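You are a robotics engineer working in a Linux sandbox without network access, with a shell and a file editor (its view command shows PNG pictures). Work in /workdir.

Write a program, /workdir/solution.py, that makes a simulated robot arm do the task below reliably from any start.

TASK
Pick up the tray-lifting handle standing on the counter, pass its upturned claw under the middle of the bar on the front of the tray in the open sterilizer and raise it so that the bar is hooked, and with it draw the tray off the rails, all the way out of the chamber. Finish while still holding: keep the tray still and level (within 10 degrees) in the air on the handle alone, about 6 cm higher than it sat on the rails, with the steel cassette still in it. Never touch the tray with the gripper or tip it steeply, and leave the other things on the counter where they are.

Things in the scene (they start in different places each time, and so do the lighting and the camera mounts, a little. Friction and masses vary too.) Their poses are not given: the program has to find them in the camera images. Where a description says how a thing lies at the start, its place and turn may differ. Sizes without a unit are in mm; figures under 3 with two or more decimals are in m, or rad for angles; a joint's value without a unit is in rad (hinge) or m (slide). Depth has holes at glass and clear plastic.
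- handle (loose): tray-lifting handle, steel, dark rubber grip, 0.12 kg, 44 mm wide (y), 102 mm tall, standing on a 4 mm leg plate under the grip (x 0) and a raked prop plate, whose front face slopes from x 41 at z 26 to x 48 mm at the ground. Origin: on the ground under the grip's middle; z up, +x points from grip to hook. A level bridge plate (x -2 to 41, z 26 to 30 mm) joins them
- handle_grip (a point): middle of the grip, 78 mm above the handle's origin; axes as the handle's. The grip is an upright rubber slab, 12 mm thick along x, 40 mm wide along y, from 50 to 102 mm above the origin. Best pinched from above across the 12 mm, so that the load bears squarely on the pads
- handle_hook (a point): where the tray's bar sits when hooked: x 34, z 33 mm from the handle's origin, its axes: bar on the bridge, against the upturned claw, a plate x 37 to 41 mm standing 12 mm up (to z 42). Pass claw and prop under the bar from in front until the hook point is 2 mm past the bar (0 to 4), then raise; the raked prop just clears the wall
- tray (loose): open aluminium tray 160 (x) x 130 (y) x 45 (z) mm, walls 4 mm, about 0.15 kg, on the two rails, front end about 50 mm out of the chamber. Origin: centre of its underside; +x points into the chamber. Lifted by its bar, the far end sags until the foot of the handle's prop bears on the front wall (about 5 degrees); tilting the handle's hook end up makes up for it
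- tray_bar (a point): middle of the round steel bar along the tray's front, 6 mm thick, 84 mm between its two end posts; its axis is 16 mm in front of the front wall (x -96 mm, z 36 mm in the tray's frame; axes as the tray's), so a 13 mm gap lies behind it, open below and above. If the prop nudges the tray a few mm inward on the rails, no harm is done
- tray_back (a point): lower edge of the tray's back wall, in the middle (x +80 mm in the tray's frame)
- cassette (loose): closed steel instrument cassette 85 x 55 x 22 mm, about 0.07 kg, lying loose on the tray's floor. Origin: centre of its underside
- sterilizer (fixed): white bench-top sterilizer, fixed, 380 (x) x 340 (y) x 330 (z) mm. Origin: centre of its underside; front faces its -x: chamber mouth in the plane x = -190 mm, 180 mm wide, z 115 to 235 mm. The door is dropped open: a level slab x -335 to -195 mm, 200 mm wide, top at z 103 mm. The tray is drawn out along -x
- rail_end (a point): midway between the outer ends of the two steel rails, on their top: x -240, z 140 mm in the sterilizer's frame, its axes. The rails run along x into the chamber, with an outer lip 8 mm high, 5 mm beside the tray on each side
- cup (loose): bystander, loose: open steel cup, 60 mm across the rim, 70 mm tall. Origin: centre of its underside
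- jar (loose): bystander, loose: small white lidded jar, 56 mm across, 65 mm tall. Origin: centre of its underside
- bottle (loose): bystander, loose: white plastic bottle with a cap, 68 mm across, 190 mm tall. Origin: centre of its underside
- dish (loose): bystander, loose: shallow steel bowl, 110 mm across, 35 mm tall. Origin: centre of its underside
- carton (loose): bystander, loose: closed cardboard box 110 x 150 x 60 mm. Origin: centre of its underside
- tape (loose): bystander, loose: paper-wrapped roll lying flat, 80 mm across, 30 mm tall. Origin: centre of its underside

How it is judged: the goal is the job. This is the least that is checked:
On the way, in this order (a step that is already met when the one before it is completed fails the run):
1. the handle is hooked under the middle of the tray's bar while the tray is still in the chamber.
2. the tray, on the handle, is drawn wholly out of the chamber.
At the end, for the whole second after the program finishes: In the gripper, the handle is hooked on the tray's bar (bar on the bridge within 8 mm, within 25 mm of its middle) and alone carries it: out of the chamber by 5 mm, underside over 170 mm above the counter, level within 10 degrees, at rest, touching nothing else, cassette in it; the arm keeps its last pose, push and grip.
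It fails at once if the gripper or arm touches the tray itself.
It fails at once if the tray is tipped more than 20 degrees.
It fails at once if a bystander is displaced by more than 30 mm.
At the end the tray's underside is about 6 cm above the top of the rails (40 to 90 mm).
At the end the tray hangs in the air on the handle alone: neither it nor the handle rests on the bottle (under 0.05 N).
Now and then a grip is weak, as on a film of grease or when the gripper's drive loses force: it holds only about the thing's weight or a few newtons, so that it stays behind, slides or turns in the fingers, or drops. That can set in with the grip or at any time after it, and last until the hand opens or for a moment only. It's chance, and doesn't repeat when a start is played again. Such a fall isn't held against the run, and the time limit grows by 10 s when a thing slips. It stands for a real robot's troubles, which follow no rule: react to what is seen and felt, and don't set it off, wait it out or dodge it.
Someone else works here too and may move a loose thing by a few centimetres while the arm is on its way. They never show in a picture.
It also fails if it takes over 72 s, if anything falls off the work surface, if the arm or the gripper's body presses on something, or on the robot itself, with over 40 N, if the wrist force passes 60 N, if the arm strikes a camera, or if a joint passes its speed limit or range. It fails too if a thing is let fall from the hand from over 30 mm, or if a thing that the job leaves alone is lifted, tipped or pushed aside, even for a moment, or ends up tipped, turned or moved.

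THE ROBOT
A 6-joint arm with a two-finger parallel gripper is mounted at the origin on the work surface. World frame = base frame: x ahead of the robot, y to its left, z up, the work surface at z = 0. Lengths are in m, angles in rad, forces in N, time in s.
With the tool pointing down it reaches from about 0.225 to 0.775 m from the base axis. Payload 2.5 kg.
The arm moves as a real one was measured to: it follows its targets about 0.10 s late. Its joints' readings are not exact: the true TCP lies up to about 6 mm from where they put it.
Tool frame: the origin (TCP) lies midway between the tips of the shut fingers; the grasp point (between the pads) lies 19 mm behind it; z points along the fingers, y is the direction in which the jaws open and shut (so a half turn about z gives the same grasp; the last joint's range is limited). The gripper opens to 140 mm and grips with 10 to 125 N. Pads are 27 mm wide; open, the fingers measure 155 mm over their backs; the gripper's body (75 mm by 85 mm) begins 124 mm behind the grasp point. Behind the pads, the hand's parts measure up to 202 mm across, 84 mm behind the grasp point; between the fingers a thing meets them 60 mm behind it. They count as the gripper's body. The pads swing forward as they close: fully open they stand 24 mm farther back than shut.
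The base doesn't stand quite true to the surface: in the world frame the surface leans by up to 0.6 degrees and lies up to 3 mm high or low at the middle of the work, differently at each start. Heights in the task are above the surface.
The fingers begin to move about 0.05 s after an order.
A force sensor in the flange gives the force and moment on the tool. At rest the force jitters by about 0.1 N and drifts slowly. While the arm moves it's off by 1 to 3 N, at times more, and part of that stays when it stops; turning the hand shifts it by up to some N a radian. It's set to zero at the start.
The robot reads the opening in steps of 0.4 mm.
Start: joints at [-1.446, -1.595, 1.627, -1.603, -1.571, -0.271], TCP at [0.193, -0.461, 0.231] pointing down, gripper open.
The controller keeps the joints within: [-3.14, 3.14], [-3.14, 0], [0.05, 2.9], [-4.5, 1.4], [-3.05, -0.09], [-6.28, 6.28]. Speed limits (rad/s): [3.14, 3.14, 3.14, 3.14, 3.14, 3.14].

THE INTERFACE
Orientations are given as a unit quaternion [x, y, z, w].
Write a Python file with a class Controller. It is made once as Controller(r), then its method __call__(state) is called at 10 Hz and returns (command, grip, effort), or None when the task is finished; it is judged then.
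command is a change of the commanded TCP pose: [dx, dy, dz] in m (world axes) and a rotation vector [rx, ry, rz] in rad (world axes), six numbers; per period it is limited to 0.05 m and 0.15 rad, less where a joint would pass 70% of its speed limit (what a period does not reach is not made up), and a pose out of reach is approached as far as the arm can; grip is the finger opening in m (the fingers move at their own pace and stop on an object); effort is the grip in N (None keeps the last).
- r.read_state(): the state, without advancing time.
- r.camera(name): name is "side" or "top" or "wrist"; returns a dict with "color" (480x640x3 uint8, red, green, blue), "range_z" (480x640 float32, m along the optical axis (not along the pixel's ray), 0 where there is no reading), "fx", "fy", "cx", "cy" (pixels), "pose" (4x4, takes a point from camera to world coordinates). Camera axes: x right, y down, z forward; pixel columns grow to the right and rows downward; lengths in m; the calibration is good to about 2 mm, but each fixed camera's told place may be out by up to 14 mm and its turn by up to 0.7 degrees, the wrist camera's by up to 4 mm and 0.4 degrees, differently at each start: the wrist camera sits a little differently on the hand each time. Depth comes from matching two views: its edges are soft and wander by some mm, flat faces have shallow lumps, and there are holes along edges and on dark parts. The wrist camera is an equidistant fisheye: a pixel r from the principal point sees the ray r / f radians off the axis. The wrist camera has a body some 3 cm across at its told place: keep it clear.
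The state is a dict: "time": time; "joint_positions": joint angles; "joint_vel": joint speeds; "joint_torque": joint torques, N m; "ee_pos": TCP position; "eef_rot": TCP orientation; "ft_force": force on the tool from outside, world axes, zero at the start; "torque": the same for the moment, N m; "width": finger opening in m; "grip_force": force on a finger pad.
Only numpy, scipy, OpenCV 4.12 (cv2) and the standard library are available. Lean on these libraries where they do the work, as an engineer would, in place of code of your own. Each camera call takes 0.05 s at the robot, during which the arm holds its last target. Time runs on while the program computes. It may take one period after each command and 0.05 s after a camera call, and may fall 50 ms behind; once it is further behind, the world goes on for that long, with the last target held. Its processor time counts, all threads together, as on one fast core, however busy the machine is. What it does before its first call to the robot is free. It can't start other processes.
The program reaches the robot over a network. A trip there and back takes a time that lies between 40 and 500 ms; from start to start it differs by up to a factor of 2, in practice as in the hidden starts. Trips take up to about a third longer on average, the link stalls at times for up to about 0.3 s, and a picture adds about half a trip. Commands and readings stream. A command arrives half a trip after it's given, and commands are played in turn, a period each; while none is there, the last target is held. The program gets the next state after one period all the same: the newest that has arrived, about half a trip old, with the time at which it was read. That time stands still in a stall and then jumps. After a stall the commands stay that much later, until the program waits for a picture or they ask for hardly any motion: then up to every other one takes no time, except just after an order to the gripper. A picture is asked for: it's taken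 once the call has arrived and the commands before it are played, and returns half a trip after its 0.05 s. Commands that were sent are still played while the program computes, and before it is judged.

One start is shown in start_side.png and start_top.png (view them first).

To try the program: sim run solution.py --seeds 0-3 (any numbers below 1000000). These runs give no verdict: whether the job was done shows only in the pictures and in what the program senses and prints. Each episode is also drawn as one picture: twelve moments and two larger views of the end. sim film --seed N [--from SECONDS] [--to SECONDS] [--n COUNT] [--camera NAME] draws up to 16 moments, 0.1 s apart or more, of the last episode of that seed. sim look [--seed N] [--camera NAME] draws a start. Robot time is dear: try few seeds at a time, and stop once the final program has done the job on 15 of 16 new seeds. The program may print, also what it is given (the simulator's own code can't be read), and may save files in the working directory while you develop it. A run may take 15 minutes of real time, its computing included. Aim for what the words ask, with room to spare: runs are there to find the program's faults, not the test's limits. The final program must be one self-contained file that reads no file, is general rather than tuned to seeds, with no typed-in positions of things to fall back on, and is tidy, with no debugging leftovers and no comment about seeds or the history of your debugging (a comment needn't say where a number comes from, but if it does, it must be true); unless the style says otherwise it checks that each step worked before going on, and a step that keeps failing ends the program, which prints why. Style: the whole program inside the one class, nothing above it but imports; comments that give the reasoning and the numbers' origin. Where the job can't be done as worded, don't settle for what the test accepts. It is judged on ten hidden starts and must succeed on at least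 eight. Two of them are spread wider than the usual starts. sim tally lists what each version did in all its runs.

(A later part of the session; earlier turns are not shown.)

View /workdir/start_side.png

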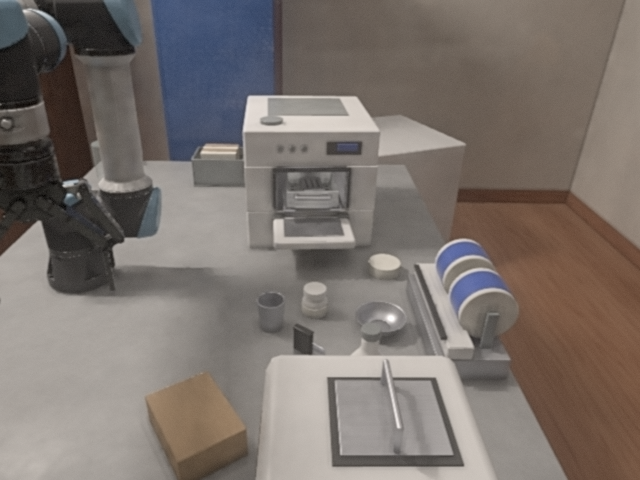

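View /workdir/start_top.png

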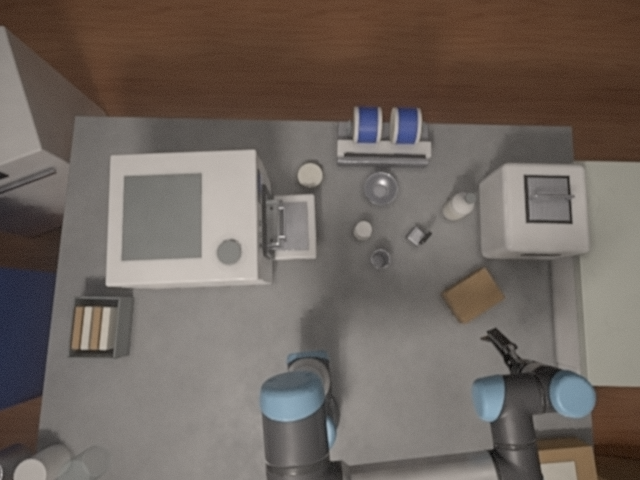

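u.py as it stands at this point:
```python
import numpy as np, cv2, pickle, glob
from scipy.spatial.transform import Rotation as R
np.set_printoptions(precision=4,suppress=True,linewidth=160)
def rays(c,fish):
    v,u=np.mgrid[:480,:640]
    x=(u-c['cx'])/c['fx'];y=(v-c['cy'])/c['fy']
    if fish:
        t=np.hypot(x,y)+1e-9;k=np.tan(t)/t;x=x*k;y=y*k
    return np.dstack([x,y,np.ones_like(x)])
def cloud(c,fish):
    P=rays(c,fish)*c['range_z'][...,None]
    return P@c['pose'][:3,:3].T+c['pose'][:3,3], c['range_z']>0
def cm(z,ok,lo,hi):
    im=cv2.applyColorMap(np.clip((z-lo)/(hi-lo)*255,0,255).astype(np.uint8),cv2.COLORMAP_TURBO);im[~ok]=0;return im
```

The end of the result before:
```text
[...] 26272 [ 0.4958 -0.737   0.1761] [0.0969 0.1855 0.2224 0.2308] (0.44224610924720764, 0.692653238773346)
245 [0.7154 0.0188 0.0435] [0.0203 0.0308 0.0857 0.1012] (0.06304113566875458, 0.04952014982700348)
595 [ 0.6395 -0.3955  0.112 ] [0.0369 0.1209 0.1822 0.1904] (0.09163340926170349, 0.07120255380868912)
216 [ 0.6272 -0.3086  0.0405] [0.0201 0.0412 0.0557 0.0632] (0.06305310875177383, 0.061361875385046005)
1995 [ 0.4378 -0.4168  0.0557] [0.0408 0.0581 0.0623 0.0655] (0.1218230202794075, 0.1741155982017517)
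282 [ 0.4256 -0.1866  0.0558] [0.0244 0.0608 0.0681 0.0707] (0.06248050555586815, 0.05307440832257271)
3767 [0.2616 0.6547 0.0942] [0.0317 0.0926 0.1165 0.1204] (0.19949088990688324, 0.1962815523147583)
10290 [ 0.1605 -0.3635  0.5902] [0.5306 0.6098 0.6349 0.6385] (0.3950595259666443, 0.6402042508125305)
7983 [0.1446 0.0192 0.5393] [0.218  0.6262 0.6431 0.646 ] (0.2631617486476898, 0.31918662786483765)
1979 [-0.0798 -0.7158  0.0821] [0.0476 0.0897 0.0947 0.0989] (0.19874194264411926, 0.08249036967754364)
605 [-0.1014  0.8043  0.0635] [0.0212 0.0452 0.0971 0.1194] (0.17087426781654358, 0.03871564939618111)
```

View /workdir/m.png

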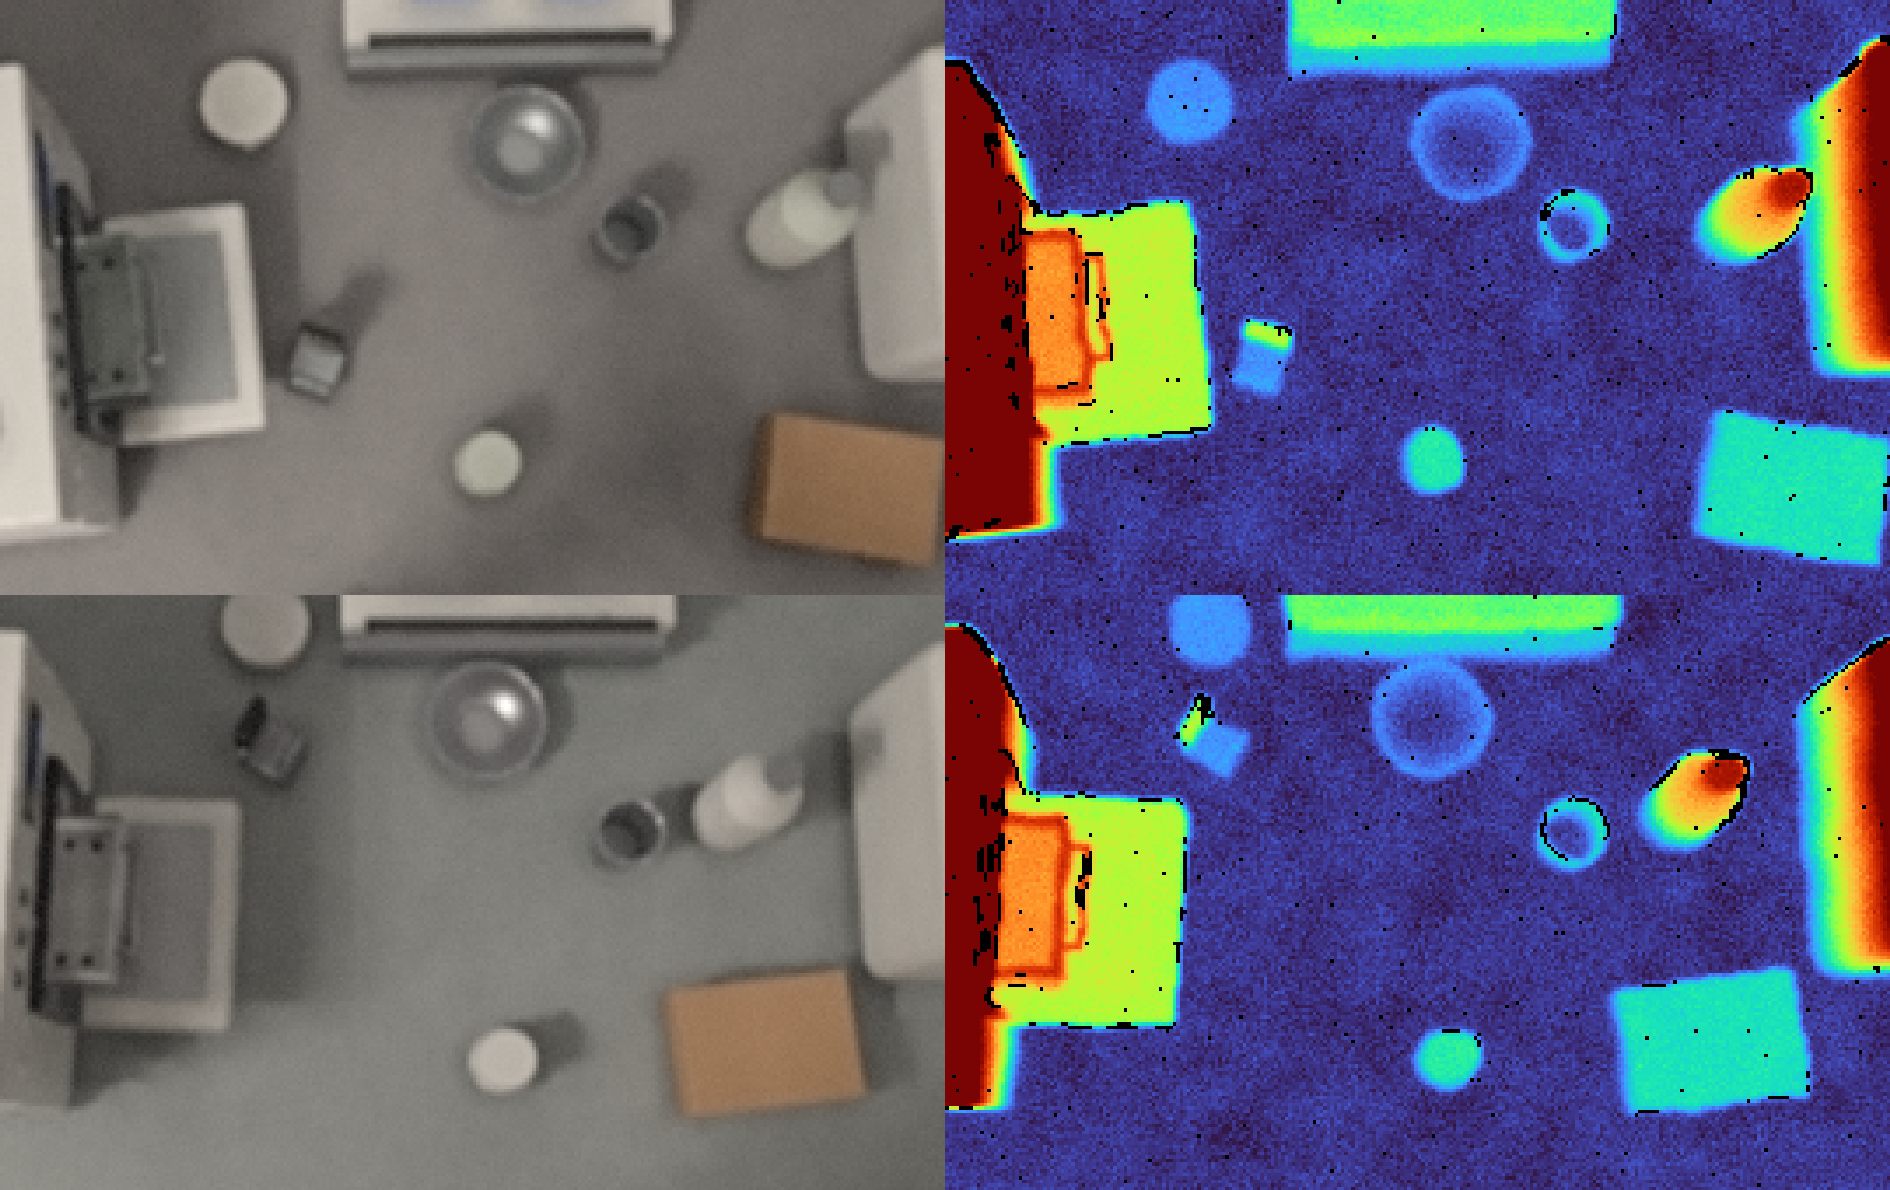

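```bash
cd /workdir; cat > probe1.py <<'E'
import numpy as np, pickle, time, os, cv2
from scipy import ndimage as nd
from scipy.optimize import least_squares
from scipy.spatial.transform import Rotation as Rot
np.set_printoptions(precision=4,suppress=True,linewidth=160)
R0=np.array([[0,-1,0],[-1,0,0],[0,0,-1.]])
B=np.array([[-6,6,-20,20,50,102],[-2,2,-22,22,0,50],[-2,41,-22,22,26,30],[37,41,-22,22,26,42],[39,43,-22,22,13,26],[42,46,-22,22,0,13]])/1e3
def sdf(p):
    c=(B[:,::2]+B[:,1::2])/2;h=(B[:,1::2]-B[:,::2])/2
    q=abs(p[:,None]-c)-h
    return (np.linalg.norm(np.maximum(q,0),axis=2)+np.minimum(q.max(2),0)).min(1)
class Controller:
    def __init__(s,r):
        s.r=r;s.g=None;s.grip=.14;s.eff=60;s.pics=[];s.log=[]
    def __call__(s,st):
        s.st=st;s.log.append((st,getattr(s,'q',None)))
        if s.g is None: s.g=s.run()
        c=next(s.g,None)
        if c is None:
            pickle.dump((s.pics,s.log),open(f'/workdir/d/p1_{os.getpid()}.pkl','wb'));return None
        return c,s.grip,s.eff
    def look(s,n,tag=''):
        c=s.r.camera(n);st=s.r.read_state();s.pics.append((tag,n,c,st))
        print(tag,st['time'],st['ee_pos']-s.q[:3],st['width'],st['grip_force'],st['ft_force'],st['torque'])
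        v,u=np.mgrid[:480,:640]
        x=(u-c['cx'])/c['fx'];y=(v-c['cy'])/c['fy']
        if n=='wrist':
            t=np.hypot(x,y)+1e-9;k=np.tan(t)/t;x=x*k;y=y*k
        P=np.dstack([x,y,np.ones_like(x)])*c['range_z'][...,None]
        return P@c['pose'][:3,:3].T+c['pose'][:3,3], c['range_z']>0
    def move(s,q,v=.25,w=.9,hold=4):
        q=np.array(q,float);a=s.q.copy()
        n=int(max(4,10*np.linalg.norm((q-a)[:3])/v+2,10*abs(q-a)[3:].max()/w+2))
        for i in range(1,n+1):
            b=a+(q-a)*(1-np.cos(np.pi*i/n))/2
            d=np.r_[b[:3]-s.q[:3],(Rot.from_euler('ZYX',b[3:])*Rot.from_euler('ZYX',s.q[3:]).inv()).as_rotvec()]
            s.q=b;yield d
        for i in range(hold): yield np.zeros(6)
    def run(s):
        s.q=np.r_[s.st['ee_pos'],Rot.from_matrix(Rot.from_quat(s.st['eef_rot']).as_matrix()@R0).as_euler('ZYX')]
        s.look('wrist','start');s.look('side','side')
        P,ok=s.look('top','top')
        m=ok&(abs(P[...,2])<.03)&(P[...,0]>.2)&(P[...,0]<.8)&(abs(P[...,1])<.6)
        Q=P[m];w=np.ones(len(Q),bool)
        for t in(.012,.008,.005,.004):
            A=np.c_[Q[:,:2],np.ones(len(Q))];k=np.linalg.lstsq(A[w],Q[w,2],rcond=None)[0];r=Q[:,2]-A@k;w=abs(r)<t
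        H=P[...,2]-P[...,:2]@k[:2]-k[2]
        L,n=nd.label(ok&(H>.015))
        for i in range(1,n+1):
            q=P[L==i];h=H[L==i]
            if 100<len(q)<500 and .085<np.percentile(h,98)<.115 and q[:,0].mean()>.25:
                g=q[h>.085].mean(0);d=q[h<.045].mean(0)-g;a=np.arctan2(d[1],d[0])
        L,n=nd.label(ok&(abs(H-.33)<.015));i=np.argmax(np.bincount(L[L>0]))
        (cx,cy),sz,an=cv2.minAreaRect(P[L==i][:,:2].astype('f4'));an=np.radians(an)
        an=(an-np.pi/4)%(np.pi/2)+np.pi/4
        print(g,a,cx,cy,sz,an)
        a=(a+np.pi/2)%(2*np.pi)-np.pi/2
        s.grip=.06
        yield from s.move([g[0],g[1],.26,a,0,0])
        s.look('wrist','high')
        yield from s.move([g[0],g[1],.15,a,0,0])
        P,ok=s.look('wrist','hover')
        Q=P[ok&(np.linalg.norm(P[...,:2]-g[:2]-.02*np.array([np.cos(a),np.sin(a)]),axis=2)<.06)&(P[...,2]>.015)&(P[...,2]<.115)]
        g=np.median(Q[Q[:,2]>.09],axis=0);Q=Q[::4]
        f=least_squares(lambda x:sdf((Q-x[:3])@Rot.from_euler('z',x[3]).as_matrix()),[g[0],g[1],0,a],loss='cauchy',f_scale=.002,x_scale=[1,1,1,30])
        print(f.x,np.median(abs(f.fun)))
        x,y,z,a=f.x
        yield from s.move([x,y,.125,a,0,0]);s.look('wrist','hover2')
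        yield from s.move([x,y,z+.059,a,0,0],v=.1);s.look('wrist','down')
        s.grip=0
        yield from s.move(s.q,hold=8);s.look('wrist','shut')
        yield from s.move([x,y,z+.08,a,0,0],v=.1);s.look('wrist','lift')
        yield from s.move([x,y,.27,a,0,0]);s.look('wrist','up')
        h=np.array([np.cos(an),np.sin(an)]);c=np.array([cx,cy])
        yield from s.move([*(c-.35*h),.27,an,0,0]);s.look('wrist','front');s.look('side','side2')
        yield from s.move([*(c-.35*h),.20,an,0,0]);s.look('wrist','front low')
        yield from s.move([*(c-.33*h),.19,an,0,0]);s.look('wrist','front near');s.look('wrist','front near2')
        yield from s.move([*(c-.31*h),.26,an,0,0]);s.look('wrist','above')
E
time sim run probe1.py --seeds 1-2; ls d pics
```

```text
seed 1: stopped at 9.04 s: the force at the wrist passed 60 N (9.04 s, 0.38 s of it while the program computed)
  peaks (forces smoothed over 0.04 s; joint_speed as a share of its limit): {'wrist_N': 62.03, 'joint_speed': 0.4}
  printed:
    start 0.1333 [ 0.  0. -0.] 0.13986 0.0 [ 0.0041  0.0322 -0.094 ] [-0.0033 -0.0071  0.0059]
    side 0.3167 [-0.  0.  0.] 0.13986 0.0 [-0.0253  0.0141  0.0487] [ 0.0051 -0.0025  0.0015]
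    top 0.5 [-0.  0. -0.] 0.13986 0.0 [ 0.1259 -0.0397  0.1754] [ 0.0189  0.0014 -0.001 ]
    [ 0.5224 -0.0041  0.0898] 2.7562048380630477 0.5152053236961365 0.3862788677215576 (0.33894068002700806, 0.38707220554351807) 1.6661080742120662
    high 4.15 [-0. -0.  0.] 0.060102 0.0 [-2.8769 10.4463 -0.4504] [0.0526 0.0228 0.1446]
    hover 5.3333 [-0.  0. -0.] 0.060102 0.0 [-2.6432 10.6704  0.3281] [0.0538 0.0136 0.1511]
    [ 0.5024  0.0411 -0.004   4.7858] 0.010639351333614818
    hover2 8.4667 [0. 0. 0.] 0.060102 0.0 [-8.5095  2.5132  0.4253] [ 0.0111  0.0838 -0.0075]
seed 2: ran (16.35 s, 0.2 s of it while the program computed)
  peaks (forces smoothed over 0.04 s; joint_speed as a share of its limit): {'wrist_N': 3.42, 'joint_speed': 0.27}; upsets: ['handle was moved 19 mm at 3.3 s']
  printed:
    start 0.225 [-0. -0.  0.] 0.13986 0.0 [-0.1603  0.0138 -0.0996] [ 0.0011 -0.0203 -0.0042]
    side 0.3417 [ 0.  0. -0.] 0.13986 0.0 [-0.1052  0.0026  0.0208] [ 0.0031  0.0068 -0.012 ]
    top 0.4833 [-0. -0.  0.] 0.13986 0.0 [ 0.0496 -0.0596 -0.1162] [0.0064 0.0048 0.0008]
    [ 0.4734 -0.2961  0.103 ] 0.30519681687717864 0.6326472759246826 0.24773909151554108 (0.38104116916656494, 0.3415817320346832) 1.35917355709393
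    high 2.725 [ 0. -0.  0.] 0.060102 0.0 [-0.2397 -0.4971 -0.1058] [0.0042 0.0022 0.003 ]
    hover 3.8667 [ 0. -0.  0.] 0.060102 0.0 [ 0.0829 -0.669   0.8189] [0.0001 0.03   0.0178]
    [ 0.4725 -0.303  -0.0078  0.3508] 0.0005369545293413148
    hover2 4.8167 [-0. -0.  0.] 0.060102 0.0 [0.1854 0.216  0.6919] [-0.0111  0.0078  0.0026]
    down 6.2583 [ 0. -0.  0.] 0.060102 0.0 [ 0.0565 -0.2197  0.6465] [-0.0002  0.0097  0.003 ]
    shut 7.6 [ 0.0001 -0.0001  0.0002] 0.010584000000000001 58.50498139858246 [-0.2484  0.072   2.262 ] [-0.0272 -0.0204  0.0119]
    lift 8.55 [-0.0001  0.0001 -0.0001] 0.010584000000000001 58.26058030128479 [-0.075  -0.2718 -1.7933] [0.0201 0.0098 0.0165]
    up 10.05 [-0.      0.     -0.0001] 0.010584000000000001 58.2637095451355 [ 0.1032 -0.2566 -1.3338] [ 0.0033  0.0153 -0.0076]
    front 11.9083 [-0.0001  0.     -0.0001] 0.010584000000000001 58.27430248260498 [-0.0806  1.5587 -1.4908] [-0.0183  0.0168 -0.0131]
    side2 12.0417 [-0.0001  0.     -0.0001] 0.010584000000000001 58.275049924850464 [-0.2233  1.1388 -1.453 ] [-0.0074  0.0297 -0.0081]
    front low 12.9917 [-0.0001  0.     -0.0001] 0.010584000000000001 58.27528774738312 [-0.0816  1.4695 -0.4787] [-0.0327  0.036  -0.0187]
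    front near 13.9333 [-0.0001  0.     -0.0001] 0.010584000000000001 58.27953100204468 [ 0.275   1.408  -1.3193] [-0.0315  0.0232 -0.013 ]
    front near2 14.075 [-0.0001  0.     -0.0001] 0.010584000000000001 58.27994227409363 [ 0.1725  1.4683 -1.0239] [-0.0163  0.0269  0.0001]
    above 15.0167 [-0.      0.     -0.0001] 0.010584000000000001 58.28506886959076 [-0.0066  1.6039 -1.9701] [-0.0044  0.0163 -0.0171]
seed 1 drawn, picture: /workdir/pics/film_4_1.png
seed 2 drawn, picture: /workdir/pics/film_4_2.png
2 run
d:
p0_0_1276.pkl
p0_1_1277.pkl
p1_1635.pkl

pics:
film_4_1.png
film_4_2.png
look_1.png
look_2.png
look_3.png
look_4.png
look_5.png
look_6.png
look_7.png

real	0m26.562s
user	0m0.041s
sys	0m0.020s
```

```bash
cd /workdir; python3 -c "
from u import *
pics,log=pickle.load(open('d/p1_1635.pkl','rb'))
D={p[0]:p for p in pics}
for k,names in enumerate([['high','hover','down'],['up','front','front near']]):
  rows=[]
  for t in names:
    c=D[t][2];P,ok=cloud(c,True)
    rows.append(np.vstack([c['color'][...,::-1],cm(P[...,2],ok,*((-.02,.15) if k==0 else (.08,.32)))]))
  cv2.imwrite(f'm{k}.png',np.hstack(rows))
"
```

View /workdir/m0.png

View /workdir/m1.png

View /workdir/pics/film_4_2.png

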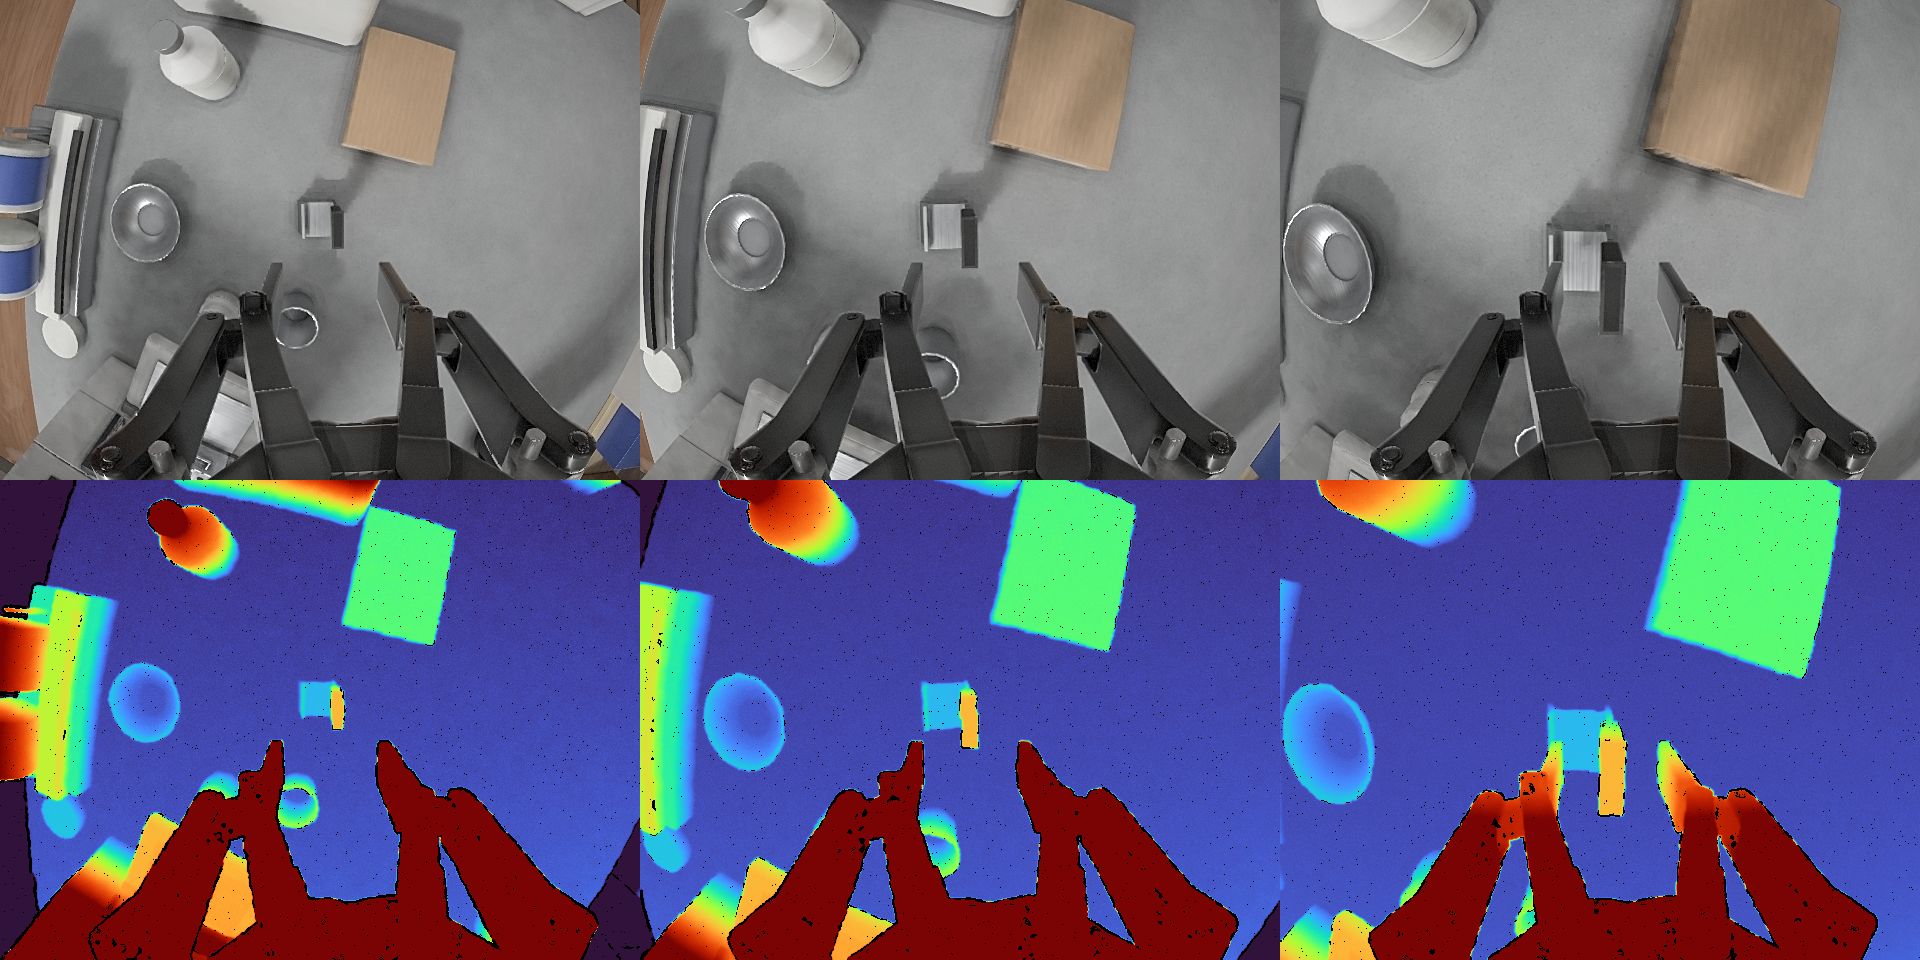

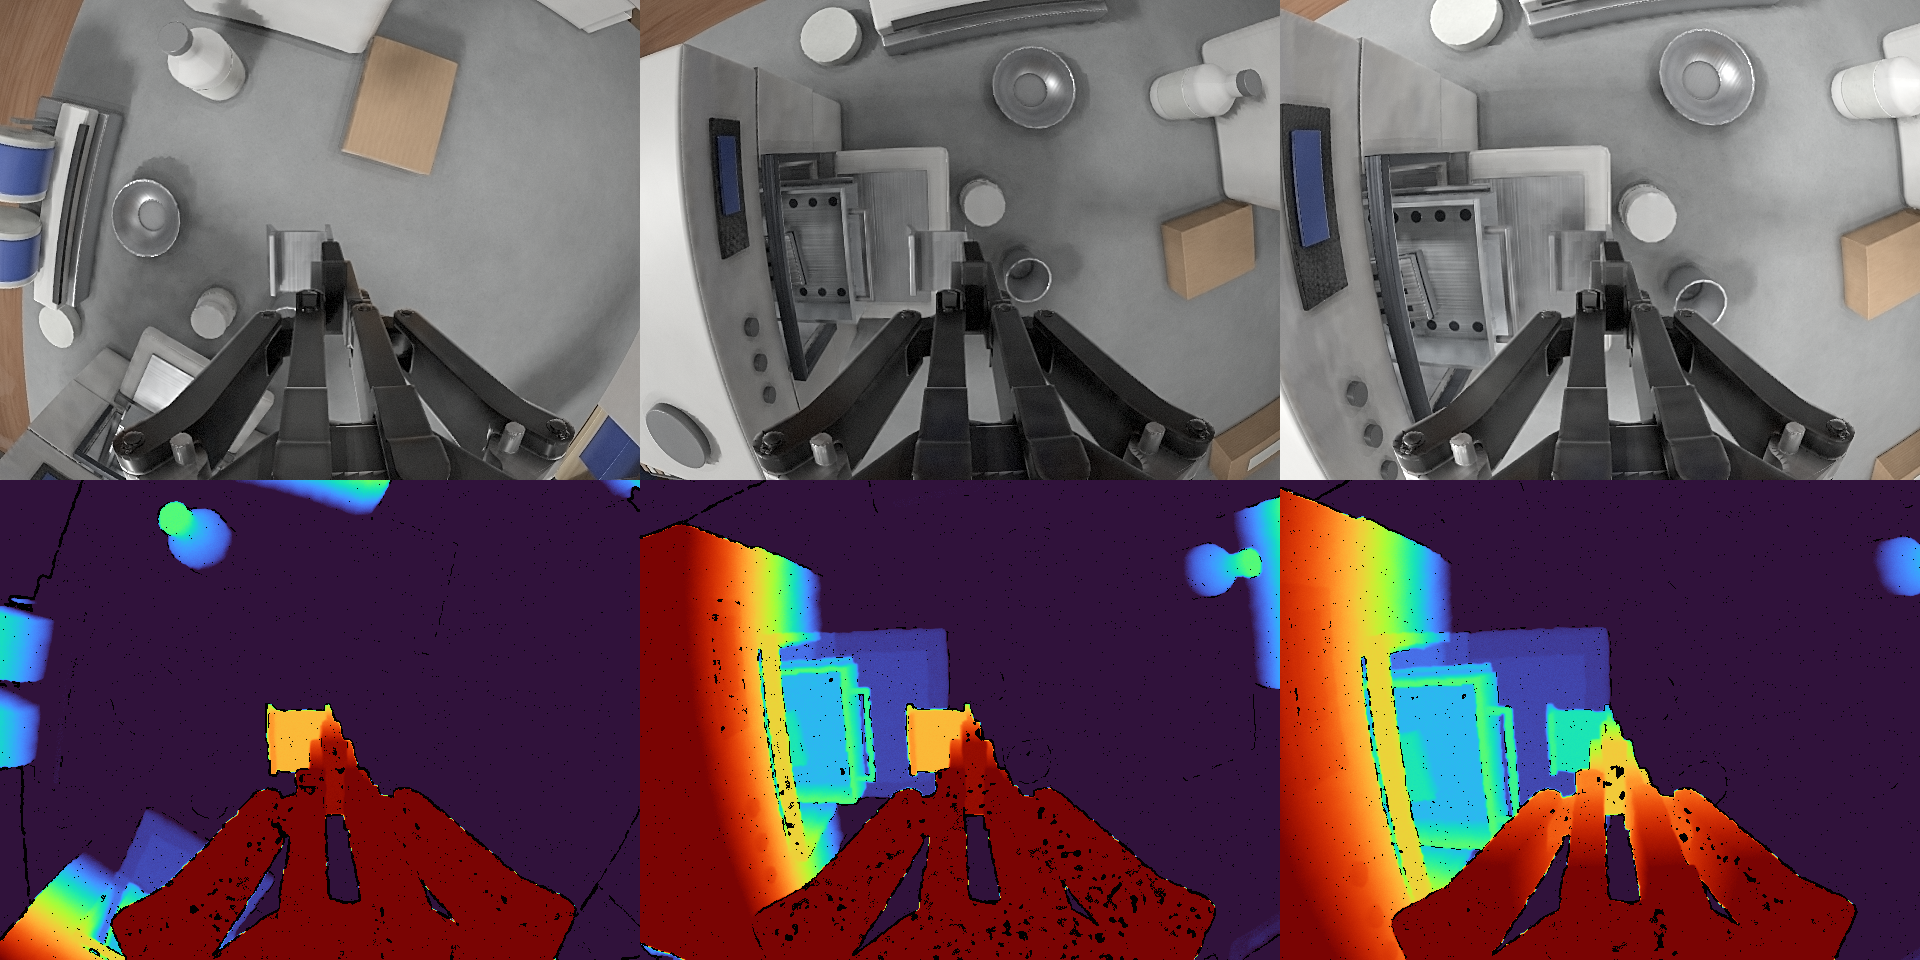

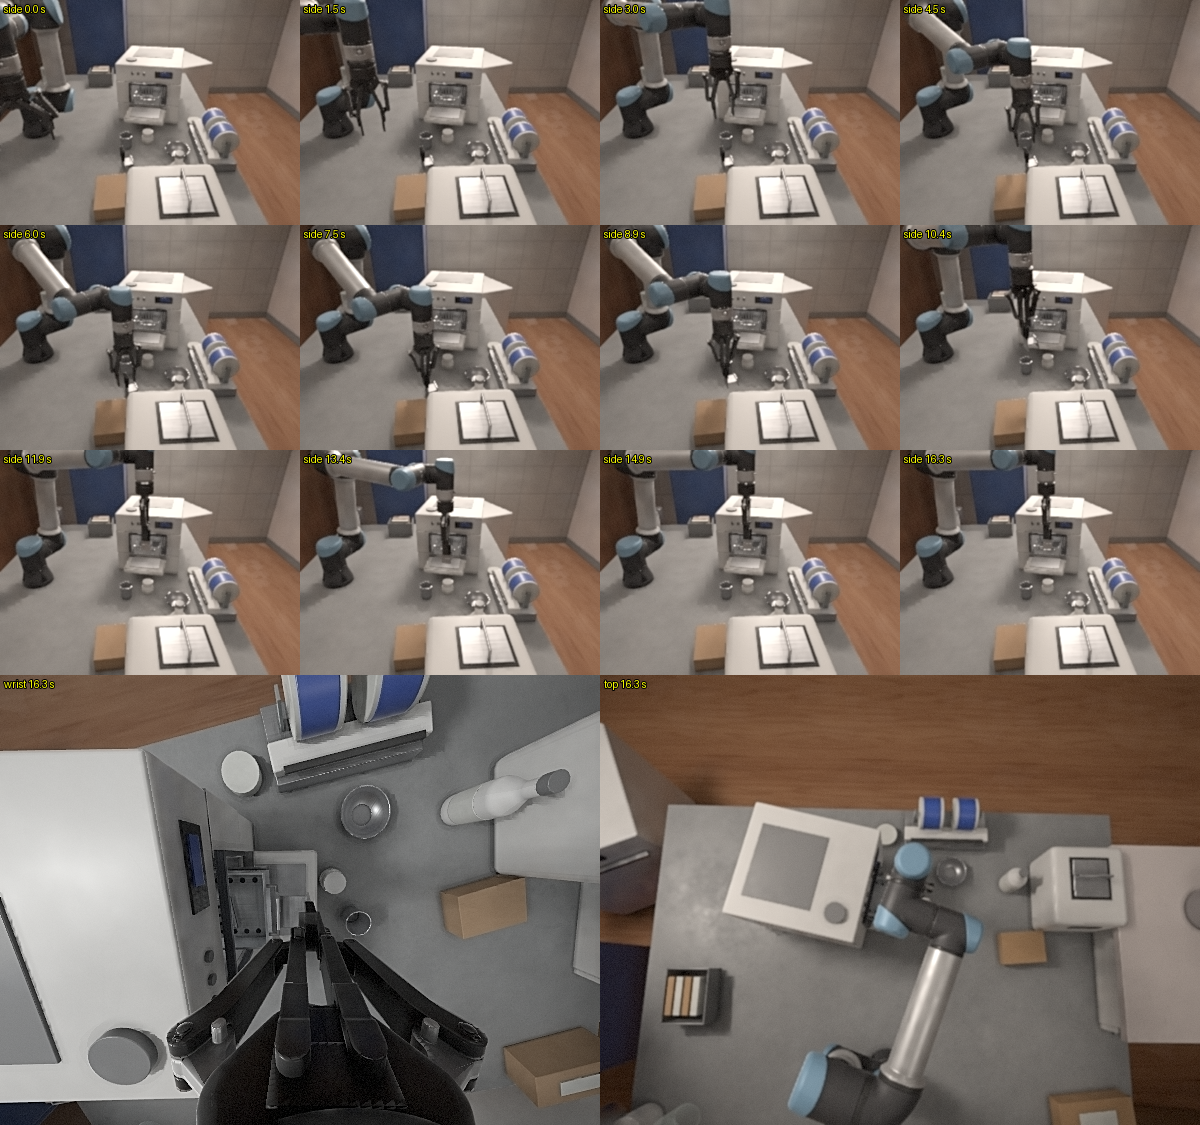

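```bash
cd /workdir; cat >> u.py <<'E'
R0=np.array([[0,-1,0],[-1,0,0],[0,0,-1.]])
def hand(st):
    return R.from_quat(st['eef_rot']).as_matrix()@R0, np.array(st['ee_pos'])
def scat(Q,a,b,ra,rb,ci,rc,k=5):
    W=int((ra[1]-ra[0])*k);H=int((rb[1]-rb[0])*k);im=np.zeros((H,W,3),np.uint8)
    for g in range(int(np.ceil(ra[0]/10))*10,ra[1],10):
        cv2.line(im,(int((g-ra[0])*k),0),(int((g-ra[0])*k),H),(50,50,50));cv2.putText(im,str(g),(int((g-ra[0])*k),H-3),0,.35,(255,255,255))
    for g in range(int(np.ceil(rb[0]/10))*10,rb[1],10):
        cv2.line(im,(0,int((rb[1]-g)*k)),(W,int((rb[1]-g)*k)),(50,50,50));cv2.putText(im,str(g),(0,int((rb[1]-g)*k)),0,.35,(255,255,255))
    Q=Q*1e3;Q=Q[np.argsort(Q[:,ci])]
    col=cv2.applyColorMap(np.clip((Q[:,ci]-rc[0])/(rc[1]-rc[0])*255,0,255).astype(np.uint8)[:,None],cv2.COLORMAP_TURBO)[:,0]
    u=((Q[:,a]-ra[0])*k).astype(int);v=((rb[1]-Q[:,b])*k).astype(int);m=(u>=0)&(u<W-1)&(v>=0)&(v<H-1)
    for i in(0,1):
      for j in(0,1): im[v[m]+i,u[m]+j]=col[m]
    return im
E
python3 -c "
from u import *
pics,log=pickle.load(open('d/p1_1635.pkl','rb'))
D={p[0]:p for p in pics}
rows=[]
for t in ['front','front near']:
    c=D[t][2];P,ok=cloud(c,True);Rh,p=hand(D[t][3]);Q=(P[ok]-p)@Rh
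    z0=-int(p[2]*1e3)
    A=Q[(Q[:,2]<.03)&(Q[:,2]>z0/1e3+.09)]
    a=scat(A,0,1,(-20,170),(-90,90),2,(z0+100,z0+200),5)
    b=scat(Q[abs(Q[:,1])<.03],0,2,(-20,170),(z0+90,z0+270),1,(-30,30),5)
    rows.append(np.vstack([a,b]))
cv2.imwrite('m.png',np.hstack(rows))
c=D['front near'][2]['color'];cv2.imwrite('m1.png',cv2.resize(c[130:390,60:400,::-1],None,fx=4,fy=4,interpolation=cv2.INTER_CUBIC))
"
```

View /workdir/m.png

View /workdir/m1.png

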